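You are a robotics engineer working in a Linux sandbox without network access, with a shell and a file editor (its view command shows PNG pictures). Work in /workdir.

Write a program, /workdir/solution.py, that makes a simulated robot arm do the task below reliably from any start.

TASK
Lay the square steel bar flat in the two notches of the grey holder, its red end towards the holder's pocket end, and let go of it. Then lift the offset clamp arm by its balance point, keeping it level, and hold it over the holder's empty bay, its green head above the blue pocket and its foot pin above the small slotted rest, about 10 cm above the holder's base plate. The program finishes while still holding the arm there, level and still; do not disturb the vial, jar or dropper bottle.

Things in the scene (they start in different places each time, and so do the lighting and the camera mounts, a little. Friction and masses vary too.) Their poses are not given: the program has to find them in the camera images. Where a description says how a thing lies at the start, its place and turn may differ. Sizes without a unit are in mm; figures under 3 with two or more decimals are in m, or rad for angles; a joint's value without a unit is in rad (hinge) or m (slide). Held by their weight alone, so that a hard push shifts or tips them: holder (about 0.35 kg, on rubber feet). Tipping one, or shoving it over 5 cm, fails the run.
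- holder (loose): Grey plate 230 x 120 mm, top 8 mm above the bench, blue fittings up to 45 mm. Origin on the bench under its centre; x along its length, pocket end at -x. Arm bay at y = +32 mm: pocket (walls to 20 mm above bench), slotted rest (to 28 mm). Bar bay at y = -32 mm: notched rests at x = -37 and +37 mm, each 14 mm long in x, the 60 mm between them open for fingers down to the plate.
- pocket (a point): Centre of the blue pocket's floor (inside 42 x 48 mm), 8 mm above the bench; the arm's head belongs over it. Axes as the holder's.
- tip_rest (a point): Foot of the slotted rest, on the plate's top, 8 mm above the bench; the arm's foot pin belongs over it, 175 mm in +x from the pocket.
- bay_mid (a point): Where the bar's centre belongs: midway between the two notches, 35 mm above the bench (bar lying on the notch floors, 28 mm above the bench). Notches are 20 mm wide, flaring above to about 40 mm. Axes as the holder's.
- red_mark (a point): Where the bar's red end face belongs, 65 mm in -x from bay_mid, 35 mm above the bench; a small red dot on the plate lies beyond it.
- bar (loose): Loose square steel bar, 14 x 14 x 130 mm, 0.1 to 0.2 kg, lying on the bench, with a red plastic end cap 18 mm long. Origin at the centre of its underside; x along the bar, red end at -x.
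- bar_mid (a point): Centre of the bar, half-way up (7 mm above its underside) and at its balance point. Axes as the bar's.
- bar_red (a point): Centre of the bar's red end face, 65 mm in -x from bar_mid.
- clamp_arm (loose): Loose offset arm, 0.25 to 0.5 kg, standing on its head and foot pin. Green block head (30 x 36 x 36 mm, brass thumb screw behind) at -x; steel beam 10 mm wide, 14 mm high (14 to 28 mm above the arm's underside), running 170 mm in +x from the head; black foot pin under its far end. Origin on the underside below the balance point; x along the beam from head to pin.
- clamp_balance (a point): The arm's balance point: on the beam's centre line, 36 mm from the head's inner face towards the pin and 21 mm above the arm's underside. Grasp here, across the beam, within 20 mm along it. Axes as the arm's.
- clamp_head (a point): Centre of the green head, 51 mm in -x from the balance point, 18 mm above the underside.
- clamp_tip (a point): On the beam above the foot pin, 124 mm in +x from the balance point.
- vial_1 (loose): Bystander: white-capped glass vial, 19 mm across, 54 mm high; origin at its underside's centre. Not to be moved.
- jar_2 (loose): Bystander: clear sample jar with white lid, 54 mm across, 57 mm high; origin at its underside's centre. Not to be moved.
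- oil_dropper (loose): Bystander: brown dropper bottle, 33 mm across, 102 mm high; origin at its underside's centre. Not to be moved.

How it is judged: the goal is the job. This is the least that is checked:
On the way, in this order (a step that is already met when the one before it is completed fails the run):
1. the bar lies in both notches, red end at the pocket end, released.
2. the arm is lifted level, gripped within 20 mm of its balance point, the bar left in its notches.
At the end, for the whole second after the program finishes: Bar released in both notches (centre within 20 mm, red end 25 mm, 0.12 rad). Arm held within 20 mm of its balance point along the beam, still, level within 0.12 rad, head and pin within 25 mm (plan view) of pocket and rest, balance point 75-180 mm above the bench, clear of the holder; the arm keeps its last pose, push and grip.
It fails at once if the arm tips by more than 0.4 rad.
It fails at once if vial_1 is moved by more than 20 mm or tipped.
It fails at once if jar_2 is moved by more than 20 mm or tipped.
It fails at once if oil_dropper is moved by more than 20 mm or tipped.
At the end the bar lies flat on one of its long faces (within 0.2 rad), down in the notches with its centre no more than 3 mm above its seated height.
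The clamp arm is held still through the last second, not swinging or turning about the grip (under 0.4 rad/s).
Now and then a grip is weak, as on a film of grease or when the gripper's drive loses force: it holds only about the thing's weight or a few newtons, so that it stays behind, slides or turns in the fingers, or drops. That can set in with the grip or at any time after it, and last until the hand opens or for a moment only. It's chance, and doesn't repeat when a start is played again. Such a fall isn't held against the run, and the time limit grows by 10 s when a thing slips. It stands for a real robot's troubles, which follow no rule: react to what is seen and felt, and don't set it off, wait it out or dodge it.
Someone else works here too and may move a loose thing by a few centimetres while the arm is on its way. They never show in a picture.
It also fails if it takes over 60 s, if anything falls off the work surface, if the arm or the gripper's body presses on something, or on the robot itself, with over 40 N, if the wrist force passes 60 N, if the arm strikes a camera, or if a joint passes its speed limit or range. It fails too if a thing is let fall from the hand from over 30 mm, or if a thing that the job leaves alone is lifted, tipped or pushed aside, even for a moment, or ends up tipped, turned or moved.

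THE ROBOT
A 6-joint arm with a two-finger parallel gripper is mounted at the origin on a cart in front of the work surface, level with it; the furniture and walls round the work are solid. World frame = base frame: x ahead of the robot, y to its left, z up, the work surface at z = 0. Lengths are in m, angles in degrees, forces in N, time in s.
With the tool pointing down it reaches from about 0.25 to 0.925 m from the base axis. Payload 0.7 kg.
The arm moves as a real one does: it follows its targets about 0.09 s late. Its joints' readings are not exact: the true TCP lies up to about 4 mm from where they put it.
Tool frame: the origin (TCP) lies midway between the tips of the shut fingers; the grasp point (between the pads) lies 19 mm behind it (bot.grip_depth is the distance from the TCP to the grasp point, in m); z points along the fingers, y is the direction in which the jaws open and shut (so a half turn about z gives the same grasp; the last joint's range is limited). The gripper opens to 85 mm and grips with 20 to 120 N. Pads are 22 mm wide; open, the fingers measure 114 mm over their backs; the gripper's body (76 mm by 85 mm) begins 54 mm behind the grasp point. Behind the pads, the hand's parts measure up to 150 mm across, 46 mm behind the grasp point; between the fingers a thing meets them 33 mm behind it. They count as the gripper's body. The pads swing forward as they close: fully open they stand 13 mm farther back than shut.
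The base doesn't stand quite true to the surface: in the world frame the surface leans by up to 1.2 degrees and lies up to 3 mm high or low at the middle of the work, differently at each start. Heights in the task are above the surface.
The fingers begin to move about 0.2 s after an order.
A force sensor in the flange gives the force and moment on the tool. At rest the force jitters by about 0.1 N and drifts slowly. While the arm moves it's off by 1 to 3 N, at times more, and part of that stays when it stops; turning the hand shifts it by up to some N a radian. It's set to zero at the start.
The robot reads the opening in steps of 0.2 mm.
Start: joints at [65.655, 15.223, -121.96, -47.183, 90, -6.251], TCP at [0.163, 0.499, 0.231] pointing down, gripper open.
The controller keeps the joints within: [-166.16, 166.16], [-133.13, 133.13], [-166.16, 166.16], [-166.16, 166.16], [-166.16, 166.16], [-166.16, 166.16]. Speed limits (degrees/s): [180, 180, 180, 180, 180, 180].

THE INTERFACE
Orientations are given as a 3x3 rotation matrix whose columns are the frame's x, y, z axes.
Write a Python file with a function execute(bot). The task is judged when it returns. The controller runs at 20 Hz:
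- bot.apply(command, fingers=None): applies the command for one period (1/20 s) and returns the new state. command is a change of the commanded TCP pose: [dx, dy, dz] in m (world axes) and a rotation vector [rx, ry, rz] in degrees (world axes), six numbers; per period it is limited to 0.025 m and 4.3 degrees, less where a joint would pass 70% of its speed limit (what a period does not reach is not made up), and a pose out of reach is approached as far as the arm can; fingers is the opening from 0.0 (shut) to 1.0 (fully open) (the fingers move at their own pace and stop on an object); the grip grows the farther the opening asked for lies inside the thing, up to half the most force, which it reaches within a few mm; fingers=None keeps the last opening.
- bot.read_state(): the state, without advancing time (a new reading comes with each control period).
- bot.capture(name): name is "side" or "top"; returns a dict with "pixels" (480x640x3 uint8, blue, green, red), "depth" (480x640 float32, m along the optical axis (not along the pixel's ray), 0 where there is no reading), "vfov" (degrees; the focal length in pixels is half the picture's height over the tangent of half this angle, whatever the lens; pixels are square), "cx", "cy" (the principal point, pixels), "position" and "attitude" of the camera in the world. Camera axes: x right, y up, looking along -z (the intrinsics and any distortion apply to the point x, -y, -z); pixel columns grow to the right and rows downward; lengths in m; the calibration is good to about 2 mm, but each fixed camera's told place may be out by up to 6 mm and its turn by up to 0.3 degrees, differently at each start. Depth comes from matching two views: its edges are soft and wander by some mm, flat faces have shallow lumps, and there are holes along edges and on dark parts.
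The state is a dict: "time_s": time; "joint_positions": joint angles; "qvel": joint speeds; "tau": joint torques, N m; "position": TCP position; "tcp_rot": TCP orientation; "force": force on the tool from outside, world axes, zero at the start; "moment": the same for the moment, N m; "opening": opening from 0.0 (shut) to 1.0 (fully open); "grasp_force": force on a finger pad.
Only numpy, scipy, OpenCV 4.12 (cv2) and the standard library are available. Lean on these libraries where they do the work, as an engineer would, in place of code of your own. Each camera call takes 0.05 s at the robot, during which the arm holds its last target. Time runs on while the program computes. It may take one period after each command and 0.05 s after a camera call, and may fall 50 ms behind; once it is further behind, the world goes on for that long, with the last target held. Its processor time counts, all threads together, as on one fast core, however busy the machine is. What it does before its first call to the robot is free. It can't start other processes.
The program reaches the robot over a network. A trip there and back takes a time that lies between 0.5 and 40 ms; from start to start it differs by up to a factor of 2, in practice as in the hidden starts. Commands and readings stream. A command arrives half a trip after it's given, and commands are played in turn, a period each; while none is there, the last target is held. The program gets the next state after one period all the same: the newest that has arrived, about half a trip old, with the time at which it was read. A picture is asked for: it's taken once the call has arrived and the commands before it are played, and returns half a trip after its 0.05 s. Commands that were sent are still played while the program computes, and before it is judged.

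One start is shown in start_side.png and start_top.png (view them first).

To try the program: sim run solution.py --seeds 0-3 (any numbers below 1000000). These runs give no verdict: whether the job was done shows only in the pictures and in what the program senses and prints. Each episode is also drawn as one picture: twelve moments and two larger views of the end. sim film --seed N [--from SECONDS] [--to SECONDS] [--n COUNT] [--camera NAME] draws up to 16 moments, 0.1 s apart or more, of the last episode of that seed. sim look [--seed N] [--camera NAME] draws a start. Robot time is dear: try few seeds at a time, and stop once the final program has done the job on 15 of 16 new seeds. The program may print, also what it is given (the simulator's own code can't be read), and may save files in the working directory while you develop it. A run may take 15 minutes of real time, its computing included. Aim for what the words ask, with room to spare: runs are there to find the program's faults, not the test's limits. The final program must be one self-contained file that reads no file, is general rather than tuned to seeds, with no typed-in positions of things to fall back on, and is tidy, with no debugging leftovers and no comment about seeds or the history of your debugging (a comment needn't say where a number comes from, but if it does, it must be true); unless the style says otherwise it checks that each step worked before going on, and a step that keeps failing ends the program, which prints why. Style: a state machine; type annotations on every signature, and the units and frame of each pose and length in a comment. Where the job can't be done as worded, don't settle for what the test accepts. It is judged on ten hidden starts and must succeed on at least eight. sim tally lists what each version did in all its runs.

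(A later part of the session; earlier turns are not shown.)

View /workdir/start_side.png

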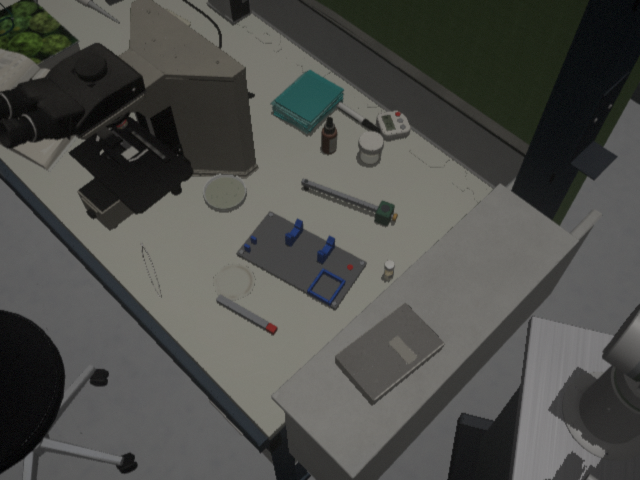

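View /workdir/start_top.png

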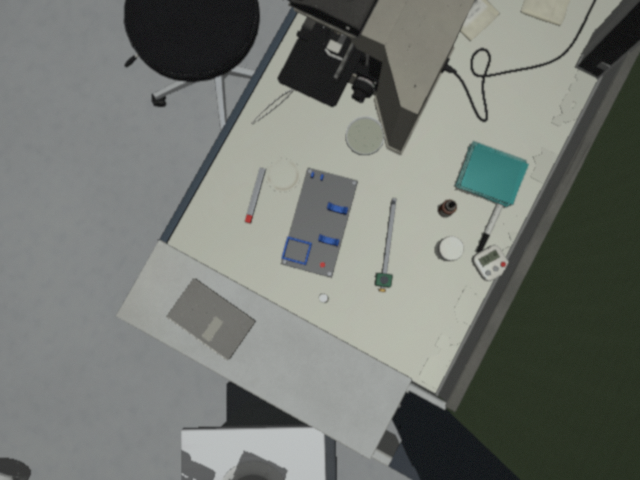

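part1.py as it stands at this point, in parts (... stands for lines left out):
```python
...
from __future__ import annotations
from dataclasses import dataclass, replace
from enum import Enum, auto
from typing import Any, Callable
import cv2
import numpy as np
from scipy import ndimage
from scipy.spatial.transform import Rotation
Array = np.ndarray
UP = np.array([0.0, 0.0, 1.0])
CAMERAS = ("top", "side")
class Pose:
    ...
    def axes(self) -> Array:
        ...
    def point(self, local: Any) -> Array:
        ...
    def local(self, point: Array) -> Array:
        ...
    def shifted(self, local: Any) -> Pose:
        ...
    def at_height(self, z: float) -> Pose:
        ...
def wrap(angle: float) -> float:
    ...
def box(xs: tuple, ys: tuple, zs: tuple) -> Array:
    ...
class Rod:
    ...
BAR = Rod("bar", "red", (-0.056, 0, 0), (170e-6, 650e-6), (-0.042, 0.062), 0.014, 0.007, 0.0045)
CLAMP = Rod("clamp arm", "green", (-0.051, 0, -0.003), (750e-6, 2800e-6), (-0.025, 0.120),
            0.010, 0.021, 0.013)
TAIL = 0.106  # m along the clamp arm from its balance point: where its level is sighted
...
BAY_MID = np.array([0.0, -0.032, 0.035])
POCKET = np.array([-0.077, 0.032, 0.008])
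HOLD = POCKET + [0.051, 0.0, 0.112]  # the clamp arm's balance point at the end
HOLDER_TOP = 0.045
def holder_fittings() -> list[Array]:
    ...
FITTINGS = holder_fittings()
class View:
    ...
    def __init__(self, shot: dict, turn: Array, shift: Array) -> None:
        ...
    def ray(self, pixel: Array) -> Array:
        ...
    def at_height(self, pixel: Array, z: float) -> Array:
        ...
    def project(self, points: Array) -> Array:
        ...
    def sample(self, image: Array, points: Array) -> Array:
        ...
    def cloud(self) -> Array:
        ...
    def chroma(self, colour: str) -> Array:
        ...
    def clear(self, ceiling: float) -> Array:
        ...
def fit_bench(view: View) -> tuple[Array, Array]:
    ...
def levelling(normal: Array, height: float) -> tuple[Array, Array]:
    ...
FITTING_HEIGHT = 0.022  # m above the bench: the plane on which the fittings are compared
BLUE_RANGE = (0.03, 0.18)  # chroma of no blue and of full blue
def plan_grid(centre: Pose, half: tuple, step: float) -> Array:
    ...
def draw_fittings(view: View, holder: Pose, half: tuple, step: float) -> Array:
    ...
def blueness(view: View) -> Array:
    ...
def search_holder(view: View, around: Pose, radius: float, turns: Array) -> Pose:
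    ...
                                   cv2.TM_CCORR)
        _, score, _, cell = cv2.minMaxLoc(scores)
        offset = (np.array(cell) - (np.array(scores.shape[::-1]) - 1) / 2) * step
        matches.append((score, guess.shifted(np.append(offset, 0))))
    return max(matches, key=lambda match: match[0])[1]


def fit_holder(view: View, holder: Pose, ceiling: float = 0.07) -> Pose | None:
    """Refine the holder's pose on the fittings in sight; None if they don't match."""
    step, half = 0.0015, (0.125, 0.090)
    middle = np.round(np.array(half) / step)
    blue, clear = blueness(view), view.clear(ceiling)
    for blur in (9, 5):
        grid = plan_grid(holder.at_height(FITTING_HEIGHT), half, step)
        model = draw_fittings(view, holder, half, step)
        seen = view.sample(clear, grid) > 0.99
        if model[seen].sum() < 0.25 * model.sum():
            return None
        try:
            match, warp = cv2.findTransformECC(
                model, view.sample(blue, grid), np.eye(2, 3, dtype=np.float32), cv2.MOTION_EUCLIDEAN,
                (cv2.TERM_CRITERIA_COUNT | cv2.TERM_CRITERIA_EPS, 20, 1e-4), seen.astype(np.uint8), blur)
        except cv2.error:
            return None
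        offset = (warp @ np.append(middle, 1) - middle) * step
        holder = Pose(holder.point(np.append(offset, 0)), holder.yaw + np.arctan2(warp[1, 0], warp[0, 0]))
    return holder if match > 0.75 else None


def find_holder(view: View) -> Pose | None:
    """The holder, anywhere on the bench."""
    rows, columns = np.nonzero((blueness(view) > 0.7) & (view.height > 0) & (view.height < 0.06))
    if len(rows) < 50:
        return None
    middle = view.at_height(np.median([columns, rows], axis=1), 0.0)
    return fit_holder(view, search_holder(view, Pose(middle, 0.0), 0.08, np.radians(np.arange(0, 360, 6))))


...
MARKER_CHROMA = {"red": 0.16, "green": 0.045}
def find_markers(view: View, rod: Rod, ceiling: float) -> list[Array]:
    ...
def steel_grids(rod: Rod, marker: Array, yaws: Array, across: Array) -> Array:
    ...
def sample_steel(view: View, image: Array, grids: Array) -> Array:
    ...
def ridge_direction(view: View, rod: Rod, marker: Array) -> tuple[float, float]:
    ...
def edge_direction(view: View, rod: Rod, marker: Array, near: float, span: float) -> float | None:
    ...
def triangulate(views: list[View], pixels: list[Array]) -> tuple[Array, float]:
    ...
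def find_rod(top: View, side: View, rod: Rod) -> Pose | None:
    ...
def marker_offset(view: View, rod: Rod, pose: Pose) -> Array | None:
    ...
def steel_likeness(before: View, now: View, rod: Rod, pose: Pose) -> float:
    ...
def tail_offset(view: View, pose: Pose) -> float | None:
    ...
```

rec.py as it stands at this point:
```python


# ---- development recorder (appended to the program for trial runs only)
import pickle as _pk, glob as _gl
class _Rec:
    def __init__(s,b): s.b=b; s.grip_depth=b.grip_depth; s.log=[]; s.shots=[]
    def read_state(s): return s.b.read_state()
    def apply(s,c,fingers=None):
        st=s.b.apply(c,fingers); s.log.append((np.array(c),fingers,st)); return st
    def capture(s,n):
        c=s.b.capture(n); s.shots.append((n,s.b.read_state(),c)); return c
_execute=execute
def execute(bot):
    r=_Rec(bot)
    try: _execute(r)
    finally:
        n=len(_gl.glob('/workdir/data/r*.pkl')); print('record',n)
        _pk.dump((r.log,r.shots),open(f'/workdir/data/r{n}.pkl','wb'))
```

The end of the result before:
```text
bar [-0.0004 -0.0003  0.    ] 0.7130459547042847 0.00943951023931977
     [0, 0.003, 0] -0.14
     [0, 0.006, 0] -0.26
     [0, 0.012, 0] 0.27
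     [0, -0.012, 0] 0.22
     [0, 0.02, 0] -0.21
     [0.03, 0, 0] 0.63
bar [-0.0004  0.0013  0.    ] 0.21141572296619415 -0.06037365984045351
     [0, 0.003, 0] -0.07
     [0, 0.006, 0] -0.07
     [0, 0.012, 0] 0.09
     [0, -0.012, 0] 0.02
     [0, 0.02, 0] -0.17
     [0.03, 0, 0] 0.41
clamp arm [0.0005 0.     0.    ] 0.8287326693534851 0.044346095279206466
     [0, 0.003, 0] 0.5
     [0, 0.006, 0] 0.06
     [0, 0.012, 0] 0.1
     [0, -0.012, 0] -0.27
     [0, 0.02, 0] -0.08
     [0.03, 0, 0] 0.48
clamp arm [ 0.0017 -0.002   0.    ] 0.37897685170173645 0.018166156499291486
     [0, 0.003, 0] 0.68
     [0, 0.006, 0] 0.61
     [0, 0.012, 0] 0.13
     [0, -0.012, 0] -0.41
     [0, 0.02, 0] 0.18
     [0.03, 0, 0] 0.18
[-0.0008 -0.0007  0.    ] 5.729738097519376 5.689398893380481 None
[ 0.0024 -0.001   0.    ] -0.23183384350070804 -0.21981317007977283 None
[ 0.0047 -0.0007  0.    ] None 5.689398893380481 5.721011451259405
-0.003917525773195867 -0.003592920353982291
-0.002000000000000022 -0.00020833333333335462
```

```bash
cd /workdir; python3 - <<'E'
s=open('part1.py').read()
s=s.replace('''def fit_holder(view: View, holder: Pose, ceiling: float = 0.07) -> Pose | None:
    """Refine the holder's pose on the fittings in sight; None if they don't match."""''','''def fit_holder(view: View, holder: Pose) -> tuple[Pose, float] | None:
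    """The holder's refined pose and the share of its fittings in sight; None if they don't match."""''')
s=s.replace("blue, clear = blueness(view), view.clear(ceiling)","blue, clear = blueness(view), view.clear(0.06)")
s=s.replace('''        if model[seen].sum() < 0.25 * model.sum():
''','''        share = model[seen].sum() / model.sum()
        if share < 0.25:
''')
s=s.replace("    return holder if match > 0.75 else None","    return (holder, share) if match > 0.72 else None")
s=s.replace('''    return fit_holder(view, search_holder(view, Pose(middle, 0.0), 0.08, np.radians(np.arange(0, 360, 6))))
''','''    fit = fit_holder(view, search_holder(view, Pose(middle, 0.0), 0.08, np.radians(np.arange(-180, 180, 6))))
    return fit and fit[0]


def track_holder(views: list[View], last: Pose) -> Pose | None:
    """The holder near its last pose, from the view that shows most of it."""
    turns = np.radians(np.arange(-24, 25, 6))
    fits = [fit_holder(view, search_holder(view, last, 0.06, turns)) for view in views]
    return max(filter(None, fits), key=lambda fit: fit[1], default=(None, 0))[0]
''')
open('part1.py','w').write(s)
E
cat > part2.py <<'E'


# ---------------------------------------------------------------- the robot

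PERIOD = 0.05
FULL_OPENING = 0.085
PAD_HALF_WIDTH = 0.011
TOOL_DOWN = np.diag([1.0, -1.0, -1.0])  # the tool's axes in a hand Pose's frame
CONTACT_FORCE = 4.0


class Fault(Exception):
    """A step did not work."""


def pad_setback(opening: float) -> float:
    """How far (m) the fingertips stand behind the TCP at an opening (m)."""
    link, inset = 0.057, 0.005  # the swinging link that gives 13 mm when fully open
    return link - np.sqrt(link ** 2 - (opening / 2 - inset) ** 2)


def azimuth(position: Array) -> float:
    """The direction from the base axis to a point (m, bench frame)."""
    return np.arctan2(position[1], position[0])


class Arm:
    """Moves the hand in the bench frame. A hand Pose has the TCP at its origin and the jaws along y."""

    def __init__(self, bot: Any, turn: Array, shift: Array) -> None:
        """turn (3x3) and shift (m) take the world frame to the bench frame."""
        self.bot, self.turn, self.shift = bot, turn, shift
        self.state = bot.read_state()
        self.sent = self.state["position"], self.state["tcp_rot"]  # commanded TCP pose, m, world frame
        self.target = Pose(self.position, azimuth(turn @ self.state["tcp_rot"][:, 0]))
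        self.fingers = FULL_OPENING  # commanded opening, m

    @property
    def position(self) -> Array:
        """The measured TCP (m, bench frame)."""
        return self.turn @ self.state["position"] + self.shift

    @property
    def hand(self) -> Pose:
        """The hand's pose, at the measured TCP."""
        return replace(self.target, position=self.position)

    @property
    def opening(self) -> float:
        """The measured opening (m)."""
        return self.state["opening"] * FULL_OPENING

    def correct(self, error: Array) -> None:
        """Take in that the TCP really lies at position + error (m, bench frame)."""
        self.shift = self.shift + error
        self.target = replace(self.target, position=self.target.position + error)

    def step(self, target: Pose) -> None:
        """Command a nearby hand pose for one period."""
        position = self.turn.T @ (target.position - self.shift)
        attitude = self.turn.T @ target.axes @ TOOL_DOWN
        spin = Rotation.from_matrix(attitude @ self.sent[1].T).as_rotvec(degrees=True)
        self.state = self.bot.apply(np.append(position - self.sent[0], spin), self.fingers / FULL_OPENING)
        self.sent, self.target = (position, attitude), target

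    def wait(self, seconds: float) -> Array:
        """Hold still; returns the mean force (N, bench frame) over the last 0.15 s."""
        forces = []
        for _ in range(round(seconds / PERIOD)):
            self.step(self.target)
            forces.append(self.turn @ self.state["force"])
        return np.mean(forces[-3:], axis=0)

    def move(self, goal: Pose, speed: float = 0.45, watch: Callable[[], None] | None = None) -> None:
        """Go straight to a hand pose at up to speed (m/s), calling watch in each period."""
        start = self.target
        travel, spin, tilt = goal.position - start.position, goal.yaw - start.yaw, goal.pitch - start.pitch
        length, angle = np.linalg.norm(travel), np.hypot(spin, tilt)
        acceleration, spin_speed, spin_acceleration = 1.3, 1.2, 5.0  # m/s^2, rad/s, rad/s^2
        duration = np.pi * max(length / speed / 2, np.sqrt(length / acceleration / 2),
                               angle / spin_speed / 2, np.sqrt(angle / spin_acceleration / 2))
        for phase in np.linspace(0, np.pi, int(duration / PERIOD) + 2)[1:]:
            share = (1 - np.cos(phase)) / 2
            self.step(Pose(start.position + share * travel, start.yaw + share * spin, start.pitch + share * tilt))
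            if watch:
                watch()

    def settle(self) -> None:
        """Wait for the hand to come to its target."""
        self.wait(0.2)
        for _ in range(8):
            if np.linalg.norm(self.position - self.target.position) < 0.002:
                return
            self.wait(PERIOD)
        if np.linalg.norm(self.position - self.target.position) > 0.006:
            raise Fault("the hand did not reach its target")

    def feel_down(self, floor: float, speed: float) -> tuple[float, Array] | None:
        """Lower the TCP at speed (m/s) until it meets something, at most to floor (m above the bench).

        Returns the TCP's height (m) and the force (N, bench frame) at the contact, which is then eased.
        """
        unloaded = self.wait(0.2)
        lag = 3  # periods in which a contact can still show after the last command
        while lag:
            z = max(floor, self.target.position[2] - speed * PERIOD)
            lag -= z == floor
            self.step(self.target.at_height(z))
            force = self.turn @ self.state["force"] - unloaded
            if force[2] > CONTACT_FORCE:
                height = self.position[2]
                self.step(self.target.at_height(height + 0.0004))
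                return height, force
        return None

    def set_fingers(self, opening: float) -> None:
        """Drive the fingers towards an opening (m) and wait until they stop."""
        self.fingers = opening
        self.wait(0.3)
        for _ in range(20):
            before = self.opening
            self.wait(0.1)
            if abs(self.opening - before) < 0.0005:
                return


# ---------------------------------------------------------------- planning a grip

LEAN = 0.18  # rad that the hand leans away from the base where the wrist needs the room


@dataclass(frozen=True)
class Grip:
    """How the hand sits on a rod."""
    tcp: Array      # m, rod frame
    opening: float  # m, on the way in and out
    facing: int     # 1 if the hand's x runs with the rod's, -1 if against it
    lean: float     # rad about the jaws' axis

    def hand(self, rod: Pose) -> Pose:
        """The hand's pose for a rod's pose. Its yaw is the one nearest the middle of the last joint."""
        position = rod.point(self.tcp)
        yaw = rod.yaw + (0 if self.facing > 0 else np.pi)
        return Pose(position, azimuth(position) + wrap(yaw - azimuth(position)),
                    self.facing * rod.pitch - self.lean)

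    def rod(self, hand: Pose) -> Pose:
        """The rod's pose for a hand pose."""
        yaw = hand.yaw + (0 if self.facing > 0 else np.pi)
        return Pose(hand.position, yaw, self.facing * (hand.pitch + self.lean)).shifted(-self.tcp)


def holder_points(holder: Pose) -> Array:
    """Points (m, bench frame) on the tops of the holder's plate and fittings."""
    tops = []
    for piece in [box((-115, 115), (-60, 60), (0, 8))] + FITTINGS:
        low, high = piece.min(axis=0), piece.max(axis=0)
        tops.append(np.mgrid[low[0]:high[0]:0.003, low[1]:high[1]:0.003, high[2]:high[2]:1j].reshape(3, -1).T)
    return holder.point(np.vstack(tops))


def wrist_is_crowded(tcp: Array, cloud: Array) -> bool:
    """Whether the wrist housing would come near the furniture with the hand upright at tcp (m, bench frame)."""
    x, y, z = Pose(tcp, azimuth(tcp)).local(cloud).T
    # The housing is a cylinder across the arm, behind and above the TCP.
    from_axis = np.hypot(x + 0.17, z - 0.21)
    return np.count_nonzero((from_axis < 0.064) & (y > -0.14) & (y < 0.07)) > 5


def count_in_hand(hand: Pose, opening: float, points: Array) -> int:
    """How many points (m, bench frame) lie in the way of the fingers coming down on either side of a rod."""
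    x, y, z = hand.local(points).T
    reach = np.interp(z, [0.038, 0.062], [opening / 2 + 0.018, 0.072])
    thickness = np.interp(z, [0.038, 0.062], [PAD_HALF_WIDTH + 0.003, 0.022])
    return np.count_nonzero((z > 0) & (np.abs(x) < thickness) & (np.abs(y) < reach) & (np.abs(y) > 0.010))


def plan_grip(rod: Rod, pose: Pose, goal: Pose, holder: Pose, cloud: Array) -> Grip:
    """The grip nearest the balance point that leaves the hand room, for carrying a rod to goal."""
    def worst_twist(facing: int) -> float:
        hands = [Grip(np.zeros(3), 0.0, facing, 0.0).hand(place) for place in (pose, goal)]
        return max(abs(hand.yaw - azimuth(hand.position)) for hand in hands)

    facing = min((1, -1), key=worst_twist)
    lean = LEAN if wrist_is_crowded(pose.point([0, 0, -rod.bite]), cloud) else 0.0
    nearby = cloud[np.linalg.norm(cloud[:, :2] - pose.position[:2], axis=1) < 0.1]
    obstacles = np.vstack([holder_points(holder), nearby[nearby[:, 2] > pose.position[2] + 0.02]])
    grips = [Grip(np.array([along, 0, -rod.bite + PAD_HALF_WIDTH * np.sin(lean)]), rod.width + room, facing, lean)
             for along in (0, 0.006, -0.006, 0.012, -0.012) for room in (0.030, 0.022, 0.014)]
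    return min(grips, key=lambda grip: count_in_hand(grip.hand(pose), grip.opening, obstacles))


def carry_height(rod: Rod, start: Pose, goal: Pose, cloud: Array) -> float:
    """A height (m above the bench) for a rod's balance point that clears what stands on its way."""
    low, high = 0.072, 0.125  # undersides that clear the holder, vial and jar; and the dropper too
    tall = cloud[(cloud[:, 2] > low - 0.005) & (cloud[:, 2] < 0.11)]
    for share in np.linspace(0, 1, 12):
        x, y, _ = Pose(start.position + share * (goal.position - start.position),
                       start.yaw + share * wrap(goal.yaw - start.yaw)).local(tall).T
        if np.any((x > rod.marker[0] - 0.03) & (x < rod.steel[1] + 0.04) & (np.abs(y) < 0.04)):
            return high + rod.height
    return low + rod.height


# ---------------------------------------------------------------- the job

MAX_FAULTS = 6
FIRM_GRIP = 30.0  # N on a pad


class State(Enum):
    SURVEY = auto()     # look at the whole bench with the arm out of the way
    APPROACH = auto()   # hover over the rod and see that it is still there
    GRIP = auto()
    LIFT = auto()
    CARRY = auto()      # take the rod over its bay and see that the holder is still there
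    SEAT = auto()       # lower the bar into the notches
    HOLD = auto()       # confirm the clamp arm's final pose
    SET_DOWN = auto()   # put a badly held rod back
    RELEASE = auto()
    DONE = auto()
    FAILED = auto()


class Job:
    """The state machine. Each state's method checks its step and returns the next state, or raises Fault."""

    def __init__(self, bot: Any) -> None:
        self.bot = bot
        planes = {name: fit_bench(View(bot.capture(name), np.eye(3), np.zeros(3))) for name in CAMERAS}
        self.mounts = {name: levelling(*plane) for name, plane in planes.items()}
        normal, height = (np.mean(values, axis=0) for values in zip(*planes.values()))
        self.arm = Arm(bot, *levelling(normal / np.linalg.norm(normal), height))
        self.travel_height = self.arm.position[2] + 0.01  # of the TCP, m above the bench; clears the shelf
        self.cameras_aligned = False
        self.bench_felt = False
        self.hand_sighted = False
        self.parked = True
        self.holding = False
        self.rod = BAR
        # All poses and points are in m, bench frame.
        self.holder: Pose | None = None
        self.pick: Pose | None = None    # where the rod lay at the last survey
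        self.unmoved = False             # whether the last two surveys found it in one place
        self.grip: Grip | None = None
        self.survey_side: View | None = None
        self.cloud = np.empty((0, 3))

    def run(self) -> None:
        """Step through the states until the job is done or keeps failing."""
        state, faults = State.SURVEY, 0
        while state not in (State.DONE, State.FAILED):
            try:
                state = getattr(self, state.name.lower())()
            except Fault as fault:
                faults += 1
                print(f"{self.arm.state['time_s']:.1f} s, {state.name}, {self.rod.name}: {fault}")
                if faults > MAX_FAULTS:
                    state = State.FAILED
                elif self.holding and state is not State.SET_DOWN:
                    state = State.SET_DOWN
                else:
                    state = State.RELEASE if self.arm.fingers == 0 else State.SURVEY
        print("Done." if state is State.DONE else "Giving up: too many steps failed, see above.")

    # -- helpers

    def look(self, name: str) -> View:
        """A fresh picture."""
        return View(self.bot.capture(name), *self.mounts[name])

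    def goal(self) -> Pose:
        """Where the current rod belongs."""
        return self.holder.shifted(BAY_MID if self.rod is BAR else HOLD)

    def held(self) -> Pose:
        """Where the rod is if it hasn't slipped."""
        return self.grip.rod(self.arm.hand)

    def watch_grip(self) -> None:
        """Raise a Fault if the fingers have lost the rod or their force."""
        if self.arm.opening < self.rod.width - 0.005:
            self.holding = False
            raise Fault("it slipped out of the fingers")
        if self.arm.state["grasp_force"] < FIRM_GRIP:
            raise Fault("the grip is weak")

    def bring(self, pose: Pose, speed: float) -> None:
        """Move the held rod to a pose at up to speed (m/s)."""
        self.arm.move(self.grip.hand(pose), speed, self.watch_grip)

    def align_cameras(self, top: View, side: View) -> None:
        """Shift both cameras half way, so that they agree on where the holder is."""
        seen = find_holder(top)
        other = seen and track_holder([side], seen)
        if other is None:
            raise Fault("the holder isn't seen by both cameras")
        for name, view, share in (("top", top, -0.5), ("side", side, 0.5)):
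            error = share * (seen.position - other.position)
            view.position = view.position + error
            self.mounts[name] = self.mounts[name][0], self.mounts[name][1] + error
        self.holder = Pose((seen.position + other.position) / 2, seen.yaw)
        self.cameras_aligned = True

    def is_seated(self, bar: Pose) -> bool:
        """Whether a bar at this pose lies down in both notches, red end at the pocket end."""
        offset = np.abs(self.holder.local(bar.position) - BAY_MID)
        return bool(np.all(offset < [0.015, 0.007, 0.004]) and abs(bar.pitch) < 0.1
                    and abs(wrap(bar.yaw - self.holder.yaw)) < 0.1)

    def check_level(self, side: View) -> None:
        """Raise a Fault unless the raised clamp arm is seen level and gripped at its balance point."""
        pose = self.held()
        head = marker_offset(side, CLAMP, pose)
        if head is None:
            raise Fault("its head isn't seen at the hand")
        # A part that is higher than expected appears shifted away from the camera.
        _, across, up = pose.local(side.position)
        tail = tail_offset(side, pose)
        head_rise, tail_rise = (-offset * up / across for offset in (head[1], tail or 0.0))
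        pitch = (tail_rise - head_rise) / (TAIL - CLAMP.marker[0])
        along = self.grip.tcp[0] - head[0]
        log("level", head, tail, head_rise, pitch, along)
        if abs(pitch) > 0.07 or abs(along) > 0.016 or abs(head_rise) > (0.006 if tail is None else 0.010):
            raise Fault(f"it has shifted in the fingers (tilt {pitch:.2f} rad, head {head_rise * 1000:+.0f} mm, "
                        f"grip {along * 1000:+.0f} mm from its balance point)")

    def holder_moved(self, views: list[View]) -> bool:
        """Find the holder again; True if it has moved, in which case its pose is updated."""
        seen = track_holder(views, self.holder)
        if seen is None:
            raise Fault("the holder is out of sight")
        log("holder", self.holder.local(seen.position), wrap(seen.yaw - self.holder.yaw))
        if (np.linalg.norm(seen.position - self.holder.position) < 0.0025
                and abs(wrap(seen.yaw - self.holder.yaw)) < 0.03):
            return False
        self.holder = seen
        return True

    # -- states

    def survey(self) -> State:
        arm = self.arm
        if not self.parked:
            bearing, reach = 0.7, 0.42  # rad, m: outside both cameras' views of the work
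            arm.move(arm.target.at_height(self.travel_height))
            arm.move(Pose(np.array([reach * np.cos(bearing), reach * np.sin(bearing), self.travel_height]), 0.0))
            self.parked = True
        top, side = self.look("top"), self.look("side")
        if self.cameras_aligned:
            holder = track_holder([top], self.holder) or find_holder(top)
            if holder is None:
                raise Fault("the holder isn't seen")
            self.holder = holder
        else:
            self.align_cameras(top, side)

        rod, pose = BAR, find_rod(top, side, BAR)
        log("bar", pose, pose and self.holder.local(pose.position) - BAY_MID, self.holder)
        if pose is not None and self.is_seated(pose):
            rod, pose = CLAMP, find_rod(top, side, CLAMP)
            log("clamp", pose)
        self.rod = rod
        if pose is None:
            raise Fault("it isn't seen")
        self.unmoved = self.pick is not None and np.linalg.norm(pose.position - self.pick.position) < 0.003
        self.pick, self.survey_side = pose, side
        cloud = np.vstack([top.cloud(), side.cloud()])
        self.cloud = cloud[(cloud[:, 2] > 0.02) & (cloud[:, 2] < 0.3)]
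        self.grip = plan_grip(rod, pose, self.goal(), self.holder, self.cloud)
        log(self.grip, carry_height(self.rod, self.pick, self.goal(), self.cloud))
        return State.APPROACH

    def approach(self) -> State:
        arm, hand = self.arm, self.grip.hand(self.pick)
        self.parked = False
        arm.fingers = self.grip.opening
        arm.move(hand.at_height(self.travel_height))
        arm.move(hand.at_height(hand.position[2] + 0.06))
        arm.settle()
        side = self.look("side")
        before, now = (marker_offset(view, self.rod, self.pick) for view in (self.survey_side, side))
        likeness = steel_likeness(self.survey_side, side, self.rod, self.pick)
        log("hover", before, now, likeness)
        if before is not None and now is not None:
            moved = np.linalg.norm(now - before) > 0.004 or (likeness < 0.25 and not self.unmoved)
        elif now is not None:
            moved = np.linalg.norm(now) > 0.006 and not self.unmoved
        else:
            moved = (likeness < 0.55 or before is not None) and not self.unmoved
        if moved:
            raise Fault("it seems to have been moved")
        return State.GRIP

    def grip_rod(self) -> State:
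        arm, rod = self.arm, self.rod
        hand = self.grip.hand(self.pick)
        on_bench = self.pick.pitch == 0 and self.pick.position[2] < rod.height + 0.002
        if on_bench and not self.bench_felt:
            arm.move(hand.at_height(0.012), 0.2)
            contact = arm.feel_down(-0.014, 0.010)
            if contact is None:
                raise Fault("the fingertips didn't meet the bench")
            true_height = PAD_HALF_WIDTH * np.sin(self.grip.lean) - pad_setback(arm.opening)
            log("touch", contact, true_height - contact[0])
            arm.correct(UP * (true_height - contact[0]))
            self.bench_felt = True
            arm.move(hand)
        else:
            arm.move(hand.at_height(hand.position[2] + 0.014), 0.2)
            contact = arm.feel_down(hand.position[2], 0.020)
            if contact is not None:
                log("early contact", contact, hand.position[2])
                if contact[0] > self.pick.position[2]:
                    raise Fault("the fingers came down on something")
                arm.move(hand.at_height(contact[0] + pad_setback(arm.opening) + 0.001))
        arm.set_fingers(0.0)
        log("gripped", arm.opening, arm.state["grasp_force"], self.pick.local(arm.position))
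        if abs(arm.opening - rod.width) > 0.005:
            raise Fault(f"the fingers closed to {arm.opening * 1000:.0f} mm")
        self.watch_grip()

        # The fingers have centred the rod, so its marker shows where the hand really is.
        self.grip = replace(self.grip, tcp=self.pick.local(arm.position) * [1, 0, 1])
        offset = marker_offset(self.look("side"), rod, self.held())
        log("grip offset", offset)
        if offset is not None:
            if abs(self.grip.tcp[0] - offset[0]) > 0.016:
                raise Fault("it is gripped too far from its balance point")
            self.grip = replace(self.grip, tcp=self.grip.tcp - [offset[0], 0, 0])
            if on_bench:
                arm.correct(self.pick.axes[:, 1] * offset[1])
                self.hand_sighted = True
        self.pick = self.held()
        self.holding = True
        return State.LIFT

    def lift(self) -> State:
        height = carry_height(self.rod, self.pick, self.goal(), self.cloud)
        self.bring(Pose(self.pick.position, self.pick.yaw).at_height(height), 0.15)
        if self.rod is CLAMP:
            self.arm.settle()
            self.check_level(self.look("side"))
        return State.CARRY

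    def carry(self) -> State:
        goal = self.goal()
        self.bring(goal.at_height(self.grip.rod(self.arm.target).position[2]), 0.25)
        if self.rod is CLAMP:
            self.bring(goal, 0.15)
            return State.HOLD
        self.bring(goal.at_height(HOLDER_TOP + 0.02 + BAR.height), 0.15)
        self.arm.settle()
        side = self.look("side")
        if self.holder_moved([side, self.look("top")]):
            return State.CARRY
        offset = marker_offset(side, BAR, self.held())
        log("bay offset", offset)
        if offset is not None:
            self.grip = replace(self.grip, tcp=self.grip.tcp - [offset[0], 0, 0])
            # More than this is the bar tilting in the fingers, which the notches will undo.
            if abs(offset[1]) < (0.005 if self.hand_sighted else 0.014):
                self.arm.correct(self.held().axes[:, 1] * offset[1])
        return State.SEAT

    def seat(self) -> State:
        arm, goal = self.arm, self.goal()
        seated = self.grip.hand(goal).position[2]
        self.bring(goal.at_height(HOLDER_TOP + 0.004 + BAR.height), 0.1)
        for _ in range(5):
            contact = arm.feel_down(seated + 0.004, 0.025) or arm.feel_down(seated - 0.006, 0.010)
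            log("seat", contact, seated)
            if contact is None:
                self.watch_grip()
                raise Fault("it didn't meet the notches' floors")
            height, force = contact
            sideways = force @ goal.axes[:, 1]
            if height < seated + 0.0025 or abs(sideways) < 0.3 * force[2]:
                break
            # It is on a notch's flare, which pushes it towards the middle.
            nudge = goal.axes[:, 1] * np.sign(sideways) * 0.003 + UP * 0.001
            arm.move(replace(arm.target, position=arm.target.position + nudge))
        self.holding = False
        return State.RELEASE

    def hold(self) -> State:
        self.arm.settle()
        side, top = self.look("side"), self.look("top")
        self.watch_grip()
        if self.holder_moved([side, top]):
            return State.CARRY
        caps = [marker_offset(view, BAR, self.holder.shifted(BAY_MID)) for view in (side, top)]
        log("caps", caps)
        caps = [np.linalg.norm(cap) for cap in caps if cap is not None]
        if caps and min(caps) > 0.02:
            raise Fault("the bar has left its notches")
        self.check_level(side)
        self.arm.wait(PERIOD)
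        self.watch_grip()
        return State.DONE

    def set_down(self) -> State:
        arm, hand = self.arm, self.grip.hand(self.pick)
        if np.linalg.norm(hand.position[:2] - arm.target.position[:2]) > 0.01:
            clear = self.grip.hand(self.pick.at_height(carry_height(self.rod, self.pick, self.goal(), self.cloud)))
            arm.move(arm.target.at_height(max(clear.position[2], arm.target.position[2])), 0.25)
            arm.move(clear, 0.3)
        arm.move(hand.at_height(min(arm.target.position[2], hand.position[2] + 0.02)), 0.25)
        arm.feel_down(hand.position[2], 0.025)
        self.holding = False
        return State.RELEASE

    def release(self) -> State:
        self.holding = False
        self.arm.set_fingers(self.grip.opening)
        if self.arm.opening < self.grip.opening - 0.005:
            raise Fault("the fingers didn't open")
        self.arm.move(self.arm.target.at_height(self.travel_height))
        return State.SURVEY


def execute(bot: Any) -> None:
    """Do the job."""
    cv2.setNumThreads(1)
    Job(bot).run()
E
sed -i 's/def grip_rod(/def grasp(/; s/State\.GRIP/State.GRASP/; s/    GRIP = auto/    GRASP = auto/' part2.py
cat > rec.py <<'E'


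# ---- development recorder (appended to the program for trial runs only)
import pickle as _pk
np.set_printoptions(precision=4,suppress=True,linewidth=200)
_R=[None]
def log(*a): print(f"  [{_R[0].read_state()['time_s']:.1f}]",*[round(float(x),4) if isinstance(x,(float,np.floating)) else str(x).replace('np.float64','').replace('array','') for x in a])
class _Rec:
    def __init__(s,b): s.b=b; s.grip_depth=b.grip_depth; s.log=[]; s.shots=[]
    def read_state(s): return s.b.read_state()
    def apply(s,c,fingers=None):
        st=s.b.apply(c,fingers); s.log.append((np.array(c),fingers,st)); return st
    def capture(s,n):
        c=s.b.capture(n); s.shots.append((n,s.b.read_state(),c)); return c
_execute=execute
def execute(bot):
    r=_R[0]=_Rec(bot)
    try: _execute(r)
    finally:
        n=int(abs(r.shots[0][2]['position'].sum())*1e7)%10000; print('record',n)
        _pk.dump((r.log,r.shots),open(f'/workdir/data/r{n}.pkl','wb'))
E
cat part1.py part2.py rec.py > t.py; sim run t.py --seeds 1-4
```

```text
seed 1: ran (24.38 s, 0.32 s of it while the program computed)
  peaks (forces smoothed over 0.04 s; joint_speed as a share of its limit): {'wrist_N': 17.06, 'joint_speed': 0.37}
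  printed:
      [0.3] bar Pose(position=([ 0.6493, -0.0537,  0.007 ]), yaw=(-0.4467059728390347), pitch=0.0) [ 0.0653  0.1765 -0.028 ] Pose(position=([ 0.5543, -0.1807,  0.    ]), yaw=(-0.21800245020844383), pitch=0.0)
      [0.3] Grip(tcp=([ 0.    ,  0.    , -0.0045]), opening=0.044, facing=1, lean=0.0) 0.079
      [4.0] hover [ 0.0006 -0.      0.    ] [ 0.0006 -0.      0.    ] 0.8274
      [6.0] touch ((0.0005906447424964476), ([-10.4386,   1.6181,  10.6671])) -0.0032
      [6.8] gripped 0.012 63.1457 [ 0.0002  0.0001 -0.0044]
      [6.8] grip offset [ 0.0005 -0.0006  0.    ]
      [9.5] holder [ 0.0001 -0.0001  0.    ] -0.0064
      [9.5] bay offset [-0.0015 -0.0003 -0.    ]
      [11.6] seat ((0.030741147313248483), ([-0.5836, -0.4246,  4.2401])) 0.0306
      [15.2] bar Pose(position=([ 0.5476, -0.2118,  0.0358]), yaw=(-0.21981317007977194), pitch=0.0) [0.     0.0002 0.0008] Pose(position=([ 0.5544, -0.1807,  0.    ]), yaw=(-0.21746468389014123), pitch=0.0)
      [15.2] clamp Pose(position=([ 0.4262, -0.2632,  0.021 ]), yaw=(-0.3245329251994328), pitch=0.0)
      [15.2] Grip(tcp=([ 0.   ,  0.   , -0.013]), opening=0.04, facing=1, lean=0.0) 0.093
      [18.1] hover None None 0.8595
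      [20.2] gripped 0.0085 61.2852 [-0.0005  0.0002 -0.0128]
      [20.2] grip offset None
      [21.3] level [ 0.0006  0.0002 -0.    ] 0.0042 -0.0002 -0.0395 -0.0012
      [23.0] holder [ 0.     -0.0002  0.    ] 0.0028
      [23.0] caps [None, ([-0.    ,  0.0003, -0.    ])]
      [23.0] level [ 0.0016 -0.0005  0.    ] -0.0011 0.0008 0.0073 -0.0022
    Done.
    record 9098
seed 2: stopped at 60.00 s: out of time (60.0 s, 0.45 s of it while the program computed)
  peaks (forces smoothed over 0.04 s; joint_speed as a share of its limit): {'wrist_N': 11.55, 'joint_speed': 0.34}; upsets: ['bar was moved 19 mm at 3.0 s']
  printed:
    Traceback (most recent call last):
      File "/workdir/t.py", line 950, in execute
        try: _execute(r)
             ~~~~~~~~^^^
      File "/workdir/t.py", line 932, in execute
        Job(bot).run()
        ~~~~~~~~~~~~^^
      File "/workdir/t.py", line 661, in run
        state = getattr(self, state.name.lower())()
      File "/workdir/t.py", line 915, in set_down
        arm.move(hand.at_height(min(arm.target.position[2], hand.position[2] + 0.02)), 0.25)
        ~~~~~~~~^^^^^^^^^^^^^^^^^^^^^^^^^^^^^^^^^^^^^^^^^^^^^^^^^^^^^^^^^^^^^^^^^^^^^^^^^^^^
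      File "/workdir/t.py", line 491, in move
        self.step(Pose(start.position + share * travel, start.yaw + share * spin, start.pitch + share * tilt))
        ~~~~~~~~~^^^^^^^^^^^^^^^^^^^^^^^^^^^^^^^^^^^^^^^^^^^^^^^^^^^^^^^^^^^^^^^^^^^^^^^^^^^^^^^^^^^^^^^^^^^^^
      File "/workdir/t.py", line 470, in step
        self.state = self.bot.apply(np.append(position - self.sent[0], spin), self.fingers / FULL_OPENING)
                     ~~~~~~~~~~~~~~^^^^^^^^^^^^^^^^^^^^^^^^^^^^^^^^^^^^^^^^^^^^^^^^^^^^^^^^^^^^^^^^^^^^^^^
      File "/workdir/t.py", line 944, in apply
        st=s.b.apply(c,fingers); s.log.append((np.array(c),fingers,st)); return st
    Over: ended
    
    During handling of the above exception, another exception occurred:
    
    Traceback (most recent call last):
      File "/workdir/t.py", line 953, in execute
        _pk.dump((r.log,r.shots),open(f'/workdir/data/r{n}.pkl','wb'))
        ~~~~~~~~^^^^^^^^^^^^^^^^^^^^^^^^^^^^^^^^^^^^^^^^^^^^^^^^^^^^^^
    OSError: [Errno 27] File too large
      [0.3] bar Pose(position=([0.6442, 0.091 , 0.0027]), yaw=(-0.3759558370168403), pitch=(-0.07622343075236016)) [-0.0371  0.1908 -0.0323] Pose(position=([ 0.5915, -0.0633,  0.    ]), yaw=(-0.5591923050047681), pitch=0.0)
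      [0.3] Grip(tcp=([ 0.    ,  0.    , -0.0025]), opening=0.044, facing=1, lean=0.18) 0.132
      [3.8] hover [ 0.0002 -0.0008  0.    ] [ 0.0185 -0.0031  0.0014] 0.1376
    3.8 s, APPROACH, bar: it seems to have been moved
      [6.1] bar Pose(position=([0.6609, 0.0812, 0.007 ]), yaw=(-0.38561944901923395), pitch=0.0) [-0.0179  0.1913 -0.028 ] Pose(position=([ 0.5915, -0.0633,  0.    ]), yaw=(-0.5596189680469307), pitch=0.0)
      [6.1] Grip(tcp=([ 0.    ,  0.    , -0.0025]), opening=0.044, facing=1, lean=0.18) 0.079
      [8.7] hover [-0.0006 -0.0005  0.    ] [-0.0004 -0.0004  0.    ] 0.8377
      [10.8] touch ((-0.00153172076060563), ([-3.8735, -0.2178,  5.8851])) 0.0009
      [11.6] gripped 0.012 62.1716 [-0.0002  0.0005 -0.0025]
      [11.7] grip offset [-0.0001  0.004   0.    ]
      [14.3] holder [0.0002 0.     0.    ] 0.0019
      [14.3] bay offset [-0.0018  0.0007  0.    ]
      [16.3] seat ((0.0334893905344103), ([-1.7295,  0.1313,  5.8278])) 0.0325
      [19.6] bar Pose(position=([ 0.5756, -0.0896,  0.0367]), yaw=(-0.5514257279586942), pitch=0.0) [0.0006 0.0013 0.0017] Pose(position=([ 0.5914, -0.0632,  0.    ]), yaw=(-0.5603865670378637), pitch=0.0)
      [19.6] clamp Pose(position=([ 0.5468, -0.1923,  0.0153]), yaw=(-0.5728416150126829), pitch=(-0.11116200378863442))
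      [19.6] Grip(tcp=([ 0.   ,  0.   , -0.013]), opening=0.04, facing=1, lean=0.0) 0.093
      [22.6] hover [0.0008 0.0007 0.0001] [0.001  0.0005 0.0001] 0.9192
      [24.6] gripped 0.0089 62.2949 [-0.      0.0004 -0.0126]
      [24.7] grip offset [0.0013 0.0009 0.0001]
      [25.8] level [-0.0004  0.0005  0.    ] -0.0086 -0.0011 0.1244 -0.001
    25.7 s, LIFT, clamp arm: it has shifted in the fingers (tilt 0.12 rad, head -1 mm, grip -1 mm from its balance point)
      [30.9] bar Pose(position=([ 0.5756, -0.0896,  0.0367]), yaw=(-0.5514257279586942), pitch=0.0) [0.0006 0.0013 0.0017] Pose(position=([ 0.5914, -0.0632,  0.    ]), yaw=(-0.5602824679695969), pitch=0.0)
      [30.9] clamp Pose(position=([ 0.5466, -0.1933,  0.0152]), yaw=(-0.6073427663815776), pitch=(-0.11357798404925973))
      [30.9] Grip(tcp=([ 0.   ,  0.   , -0.013]), opening=0.04, facing=1, lean=0.0) 0.093
      [33.9] hover [0.001  0.0004 0.0001] [0.0009 0.0006 0.0001] 0.9253
      [36.0] gripped 0.0089 62.7913 [ 0.      0.0003 -0.0125]
      [36.0] grip offset [0.001  0.0007 0.0001]
      [37.1] level [-0.0004  0.0008  0.    ] -0.0076 -0.0018 0.1188 -0.0006
    37.1 s, LIFT, clamp arm: it has shifted in the fingers (tilt 0.12 rad, head -2 mm, grip -1 mm from its balance point)
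      [42.3] bar Pose(position=([ 0.5756, -0.0896,  0.0367]), yaw=(-0.5514257279586964), pitch=0.0) [0.0006 0.0013 0.0017] Pose(position=([ 0.5914, -0.0633,  0.    ]), yaw=(-0.5602976375117633), pitch=0.0)
      [42.3] clamp Pose(position=([ 0.5462, -0.1942,  0.016 ]), yaw=(-0.6426697147363056), pitch=(-0.0987816489117784))
      [42.3] Grip(tcp=([ 0.   ,  0.   , -0.013]), opening=0.04, facing=1, lean=0.0) 0.093
      [45.3] hover [0.0007 0.0003 0.0001] [0.0005 0.0002 0.0001] 0.9144
      [47.3] gripped 0.0089 61.4777 [-0.0004  0.0004 -0.0129]
      [47.4] grip offset [0.0012 0.0014 0.0001]
      [48.5] level [-0.001  0.001  0.   ] -0.007 -0.0024 0.117 -0.0006
    48.4 s, LIFT, clamp arm: it has shifted in the fingers (tilt 0.12 rad, head -2 mm, grip -1 mm from its balance point)
      [53.6] bar Pose(position=([ 0.5756, -0.0896,  0.0367]), yaw=(-0.5514257279586942), pitch=0.0) [0.0006 0.0013 0.0017] Pose(position=([ 0.5914, -0.0633,  0.    ]), yaw=(-0.560256607353591), pitch=0.0)
      [53.6] clamp Pose(position=([ 0.5455, -0.1944,  0.0158]), yaw=(-0.6771701266045707), pitch=(-0.1013504852924284))
      [53.6] Grip(tcp=([ 0.   ,  0.   , -0.013]), opening=0.04, facing=1, lean=0.0) 0.093
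      [56.6] hover [0.0015 0.0007 0.0001] [0.0011 0.0007 0.0001] 0.918
      [58.7] gripped 0.0089 61.4799 [-0.0005  0.0004 -0.0129]
      [58.7] grip offset [0.0014 0.0015 0.0001]
      [59.8] level [-0.0004  0.0008 -0.    ] -0.009 -0.0018 0.1486 -0.0015
    59.8 s, LIFT, clamp arm: it has shifted in the fingers (tilt 0.15 rad, head -2 mm, grip -2 mm from its balance point)
    record 3580
seed 3: ran (29.54 s, 0.23 s of it while the program computed)
  peaks (forces smoothed over 0.04 s; joint_speed as a share of its limit): {'wrist_N': 12.95, 'joint_speed': 0.35}; upsets: ['bar was moved 25 mm at 2.2 s']
  printed:
      [0.3] bar Pose(position=([ 0.6269, -0.0619,  0.007 ]), yaw=(-0.4467059728390347), pitch=0.0) [ 0.0055  0.1373 -0.028 ] Pose(position=([ 0.5845, -0.1584,  0.    ]), yaw=(-0.36227434163789773), pitch=0.0)
      [0.3] Grip(tcp=([ 0.    ,  0.    , -0.0025]), opening=0.044, facing=1, lean=0.18) 0.079
      [4.0] hover [ 0.0015 -0.0001  0.    ] [-0.0195  0.0139  0.    ] 0.0345
    3.9 s, APPROACH, bar: it seems to have been moved
      [6.5] bar Pose(position=([ 0.6147, -0.0407,  0.007 ]), yaw=(-0.4467059728390347), pitch=0.0) [-0.0135  0.1528 -0.028 ] Pose(position=([ 0.5845, -0.1584,  0.    ]), yaw=(-0.362268601103791), pitch=0.0)
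      [6.5] Grip(tcp=([ 0.    ,  0.    , -0.0025]), opening=0.044, facing=1, lean=0.18) 0.079
      [9.1] hover [0.001  0.0001 0.    ] [ 0.0005 -0.0001  0.    ] 0.6951
      [11.5] touch ((-0.0030119598351618596), ([-4.8462,  0.9975,  7.0421])) 0.0024
      [12.2] gripped 0.012 62.3598 [ 0.0002  0.0002 -0.0024]
      [12.3] grip offset [ 0.     -0.0041  0.    ]
      [14.5] holder [ 0. -0.  0.] -0.0041
      [14.5] bay offset [-0.0008 -0.0001 -0.    ]
      [16.7] seat ((0.03202059829162175), ([-2.7721,  1.003 ,  5.1001])) 0.0326
      [20.2] bar Pose(position=([ 0.5728, -0.1891,  0.0345]), yaw=(-0.3768928027592623), pitch=0.0) [-0.0001 -0.0009 -0.0005] Pose(position=([ 0.5845, -0.1584,  0.    ]), yaw=(-0.3621407122661946), pitch=0.0)
      [20.3] clamp Pose(position=([ 0.4843, -0.2509,  0.021 ]), yaw=(-0.49033920413889387), pitch=0.0)
      [20.3] Grip(tcp=([ 0.   ,  0.   , -0.013]), opening=0.04, facing=1, lean=0.0) 0.093
      [23.3] hover [-0.0002  0.0001  0.    ] [-0.0009  0.001   0.    ] 0.6928
      [25.4] gripped 0.0085 61.0509 [ 0.0001  0.0005 -0.0126]
      [25.4] grip offset [-0.0006 -0.      0.    ]
      [26.5] level [ 0.0005 -0.0009 -0.    ] -0.0014 0.0016 0.0055 0.0002
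      [28.1] holder [0.0001 0.0002 0.    ] -0.0022
      [28.2] caps [([-0.0008, -0.0034, -0.    ]), ([-0.0002, -0.0001, -0.    ])]
      [28.2] level [ 0.0012 -0.      0.    ] 0.0015 0.0001 -0.0205 -0.0005
    Done.
    record 8958
seed 4: stopped at 60.00 s: out of time (60.0 s, 0.47 s of it while the program computed)
  peaks (forces smoothed over 0.04 s; joint_speed as a share of its limit): {'wrist_N': 13.64, 'joint_speed': 0.37}
  printed:
      [0.3] bar Pose(position=([0.7052, 0.0527, 0.007 ]), yaw=(-0.6037856055185263), pitch=0.0) [-0.0489  0.2279 -0.028 ] Pose(position=([ 0.6409, -0.1388,  0.    ]), yaw=(-0.5684261434758865), pitch=0.0)
      [0.3] Grip(tcp=([ 0.    ,  0.    , -0.0045]), opening=0.044, facing=1, lean=0.0) 0.079
      [3.9] hover [-0.0011 -0.0008  0.    ] [-0.0016 -0.0006  0.    ] 0.7857
      [5.5] touch ((0.004798850068582479), ([-2.7564,  0.6071,  4.8787])) -0.0074
      [6.2] gripped 0.012 63.2038 [ 0.0002  0.0001 -0.0044]
      [6.3] grip offset [-0.0016 -0.0021 -0.    ]
      [9.2] holder [-0.  0.  0.] 0.0039
      [9.2] bay offset [ 0.0004 -0.0014  0.    ]
      [11.3] seat ((0.030831751672401653), ([-1.6852,  0.442 ,  4.4913])) 0.0306
      [14.8] bar Pose(position=([ 0.6229, -0.1659,  0.0364]), yaw=(-0.5863323129985808), pitch=0.0) [-0.0006 -0.0005  0.0014] Pose(position=([ 0.6409, -0.1388,  0.    ]), yaw=(-0.5686423178664027), pitch=0.0)
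      [14.9] clamp Pose(position=([ 0.4864, -0.2017,  0.034 ]), yaw=(-0.3158062789394611), pitch=0.0)
      [14.9] Grip(tcp=([ 0.   ,  0.   , -0.013]), opening=0.04, facing=1, lean=0.0) 0.093
      [17.7] hover [-0.0001 -0.     -0.    ] [ 0.0005  0.0013 -0.    ] 0.8486
      [19.7] gripped 0.0075 60.6669 [-0.0001  0.0002 -0.0127]
      [19.8] grip offset None
    19.9 s, LIFT, clamp arm: the grip is weak
      [23.7] bar Pose(position=([ 0.6229, -0.1658,  0.0364]), yaw=(-0.586332312998583), pitch=0.0) [-0.0006 -0.0005  0.0014] Pose(position=([ 0.6409, -0.1388,  0.    ]), yaw=(-0.5685598246014761), pitch=0.0)
      [23.8] clamp Pose(position=([ 0.4865, -0.2021,  0.0337]), yaw=(-0.3245329251994328), pitch=0.0)
      [23.8] Grip(tcp=([ 0.   ,  0.   , -0.013]), opening=0.04, facing=1, lean=0.0) 0.093
      [26.6] hover [-0.0001 -0.      0.    ] None 0.8779
      [28.6] gripped 0.0075 60.8683 [-0.0001  0.0002 -0.0126]
      [28.6] grip offset [0.0006 0.0004 0.    ]
    28.7 s, LIFT, clamp arm: the grip is weak
      [32.5] bar Pose(position=([ 0.6229, -0.1659,  0.0364]), yaw=(-0.586332312998583), pitch=0.0) [-0.0005 -0.0005  0.0014] Pose(position=([ 0.6409, -0.1388,  0.    ]), yaw=(-0.5684778713581237), pitch=0.0)
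      [32.6] clamp Pose(position=([ 0.4865, -0.2026,  0.0337]), yaw=(-0.33325957145940444), pitch=0.0)
      [32.6] Grip(tcp=([ 0.   ,  0.   , -0.013]), opening=0.04, facing=1, lean=0.0) 0.093
      [35.4] hover [-0.0001 -0.      0.    ] [0.0001 0.0004 0.    ] 0.9241
      [37.5] gripped 0.0075 60.9371 [-0.0001  0.0002 -0.0127]
      [37.5] grip offset None
      [38.4] level [ 0.0012 -0.0012 -0.    ] 0.0067 0.0021 -0.0867 -0.0013
    38.4 s, LIFT, clamp arm: it has shifted in the fingers (tilt -0.09 rad, head +2 mm, grip -1 mm from its balance point)
      [43.4] bar Pose(position=([ 0.6228, -0.1659,  0.0361]), yaw=(-0.5863323129985808), pitch=0.0) [-0.0006 -0.0005  0.0011] Pose(position=([ 0.6409, -0.1388,  0.    ]), yaw=(-0.56882366498358), pitch=0.0)
      [43.4] clamp Pose(position=([ 0.4865, -0.2029,  0.0341]), yaw=(-0.34198621771937565), pitch=0.0)
      [43.4] Grip(tcp=([ 0.   ,  0.   , -0.013]), opening=0.04, facing=1, lean=0.0) 0.093
      [46.3] hover [-0.0001 -0.      0.    ] [-0.0002  0.001   0.    ] 0.9133
      [48.3] gripped 0.0075 60.603 [-0.0001  0.0002 -0.0126]
      [48.4] grip offset [0.0004 0.0002 0.    ]
      [49.3] level [ 0.0011 -0.0012 -0.    ] 0.0077 0.0021 -0.0982 -0.0016
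    49.2 s, LIFT, clamp arm: it has shifted in the fingers (tilt -0.10 rad, head +2 mm, grip -2 mm from its balance point)
      [54.3] bar Pose(position=([ 0.6229, -0.1658,  0.0364]), yaw=(-0.5863323129985808), pitch=0.0) [-0.0006 -0.0005  0.0014] Pose(position=([ 0.6409, -0.1388,  0.    ]), yaw=(-0.5686851346505192), pitch=0.0)
      [54.3] clamp Pose(position=([ 0.4864, -0.2031,  0.0346]), yaw=(-0.3507128639793473), pitch=0.0)
      [54.3] Grip(tcp=([ 0.   ,  0.   , -0.013]), opening=0.04, facing=1, lean=0.0) 0.093
      [57.1] hover [-0.0001 -0.     -0.    ] [-0.0004  0.0012 -0.    ] 0.9071
      [59.2] gripped 0.0075 60.2362 [-0.0001  0.0002 -0.0126]
      [59.2] grip offset [ 0.0007  0.0007 -0.    ]
    record 1630
seed 1 drawn, picture: /workdir/pics/film_7_1.png
seed 2 drawn, picture: /workdir/pics/film_7_2.png
seed 3 drawn, picture: /workdir/pics/film_7_3.png
seed 4 drawn, picture: /workdir/pics/film_7_4.png
4 run
```

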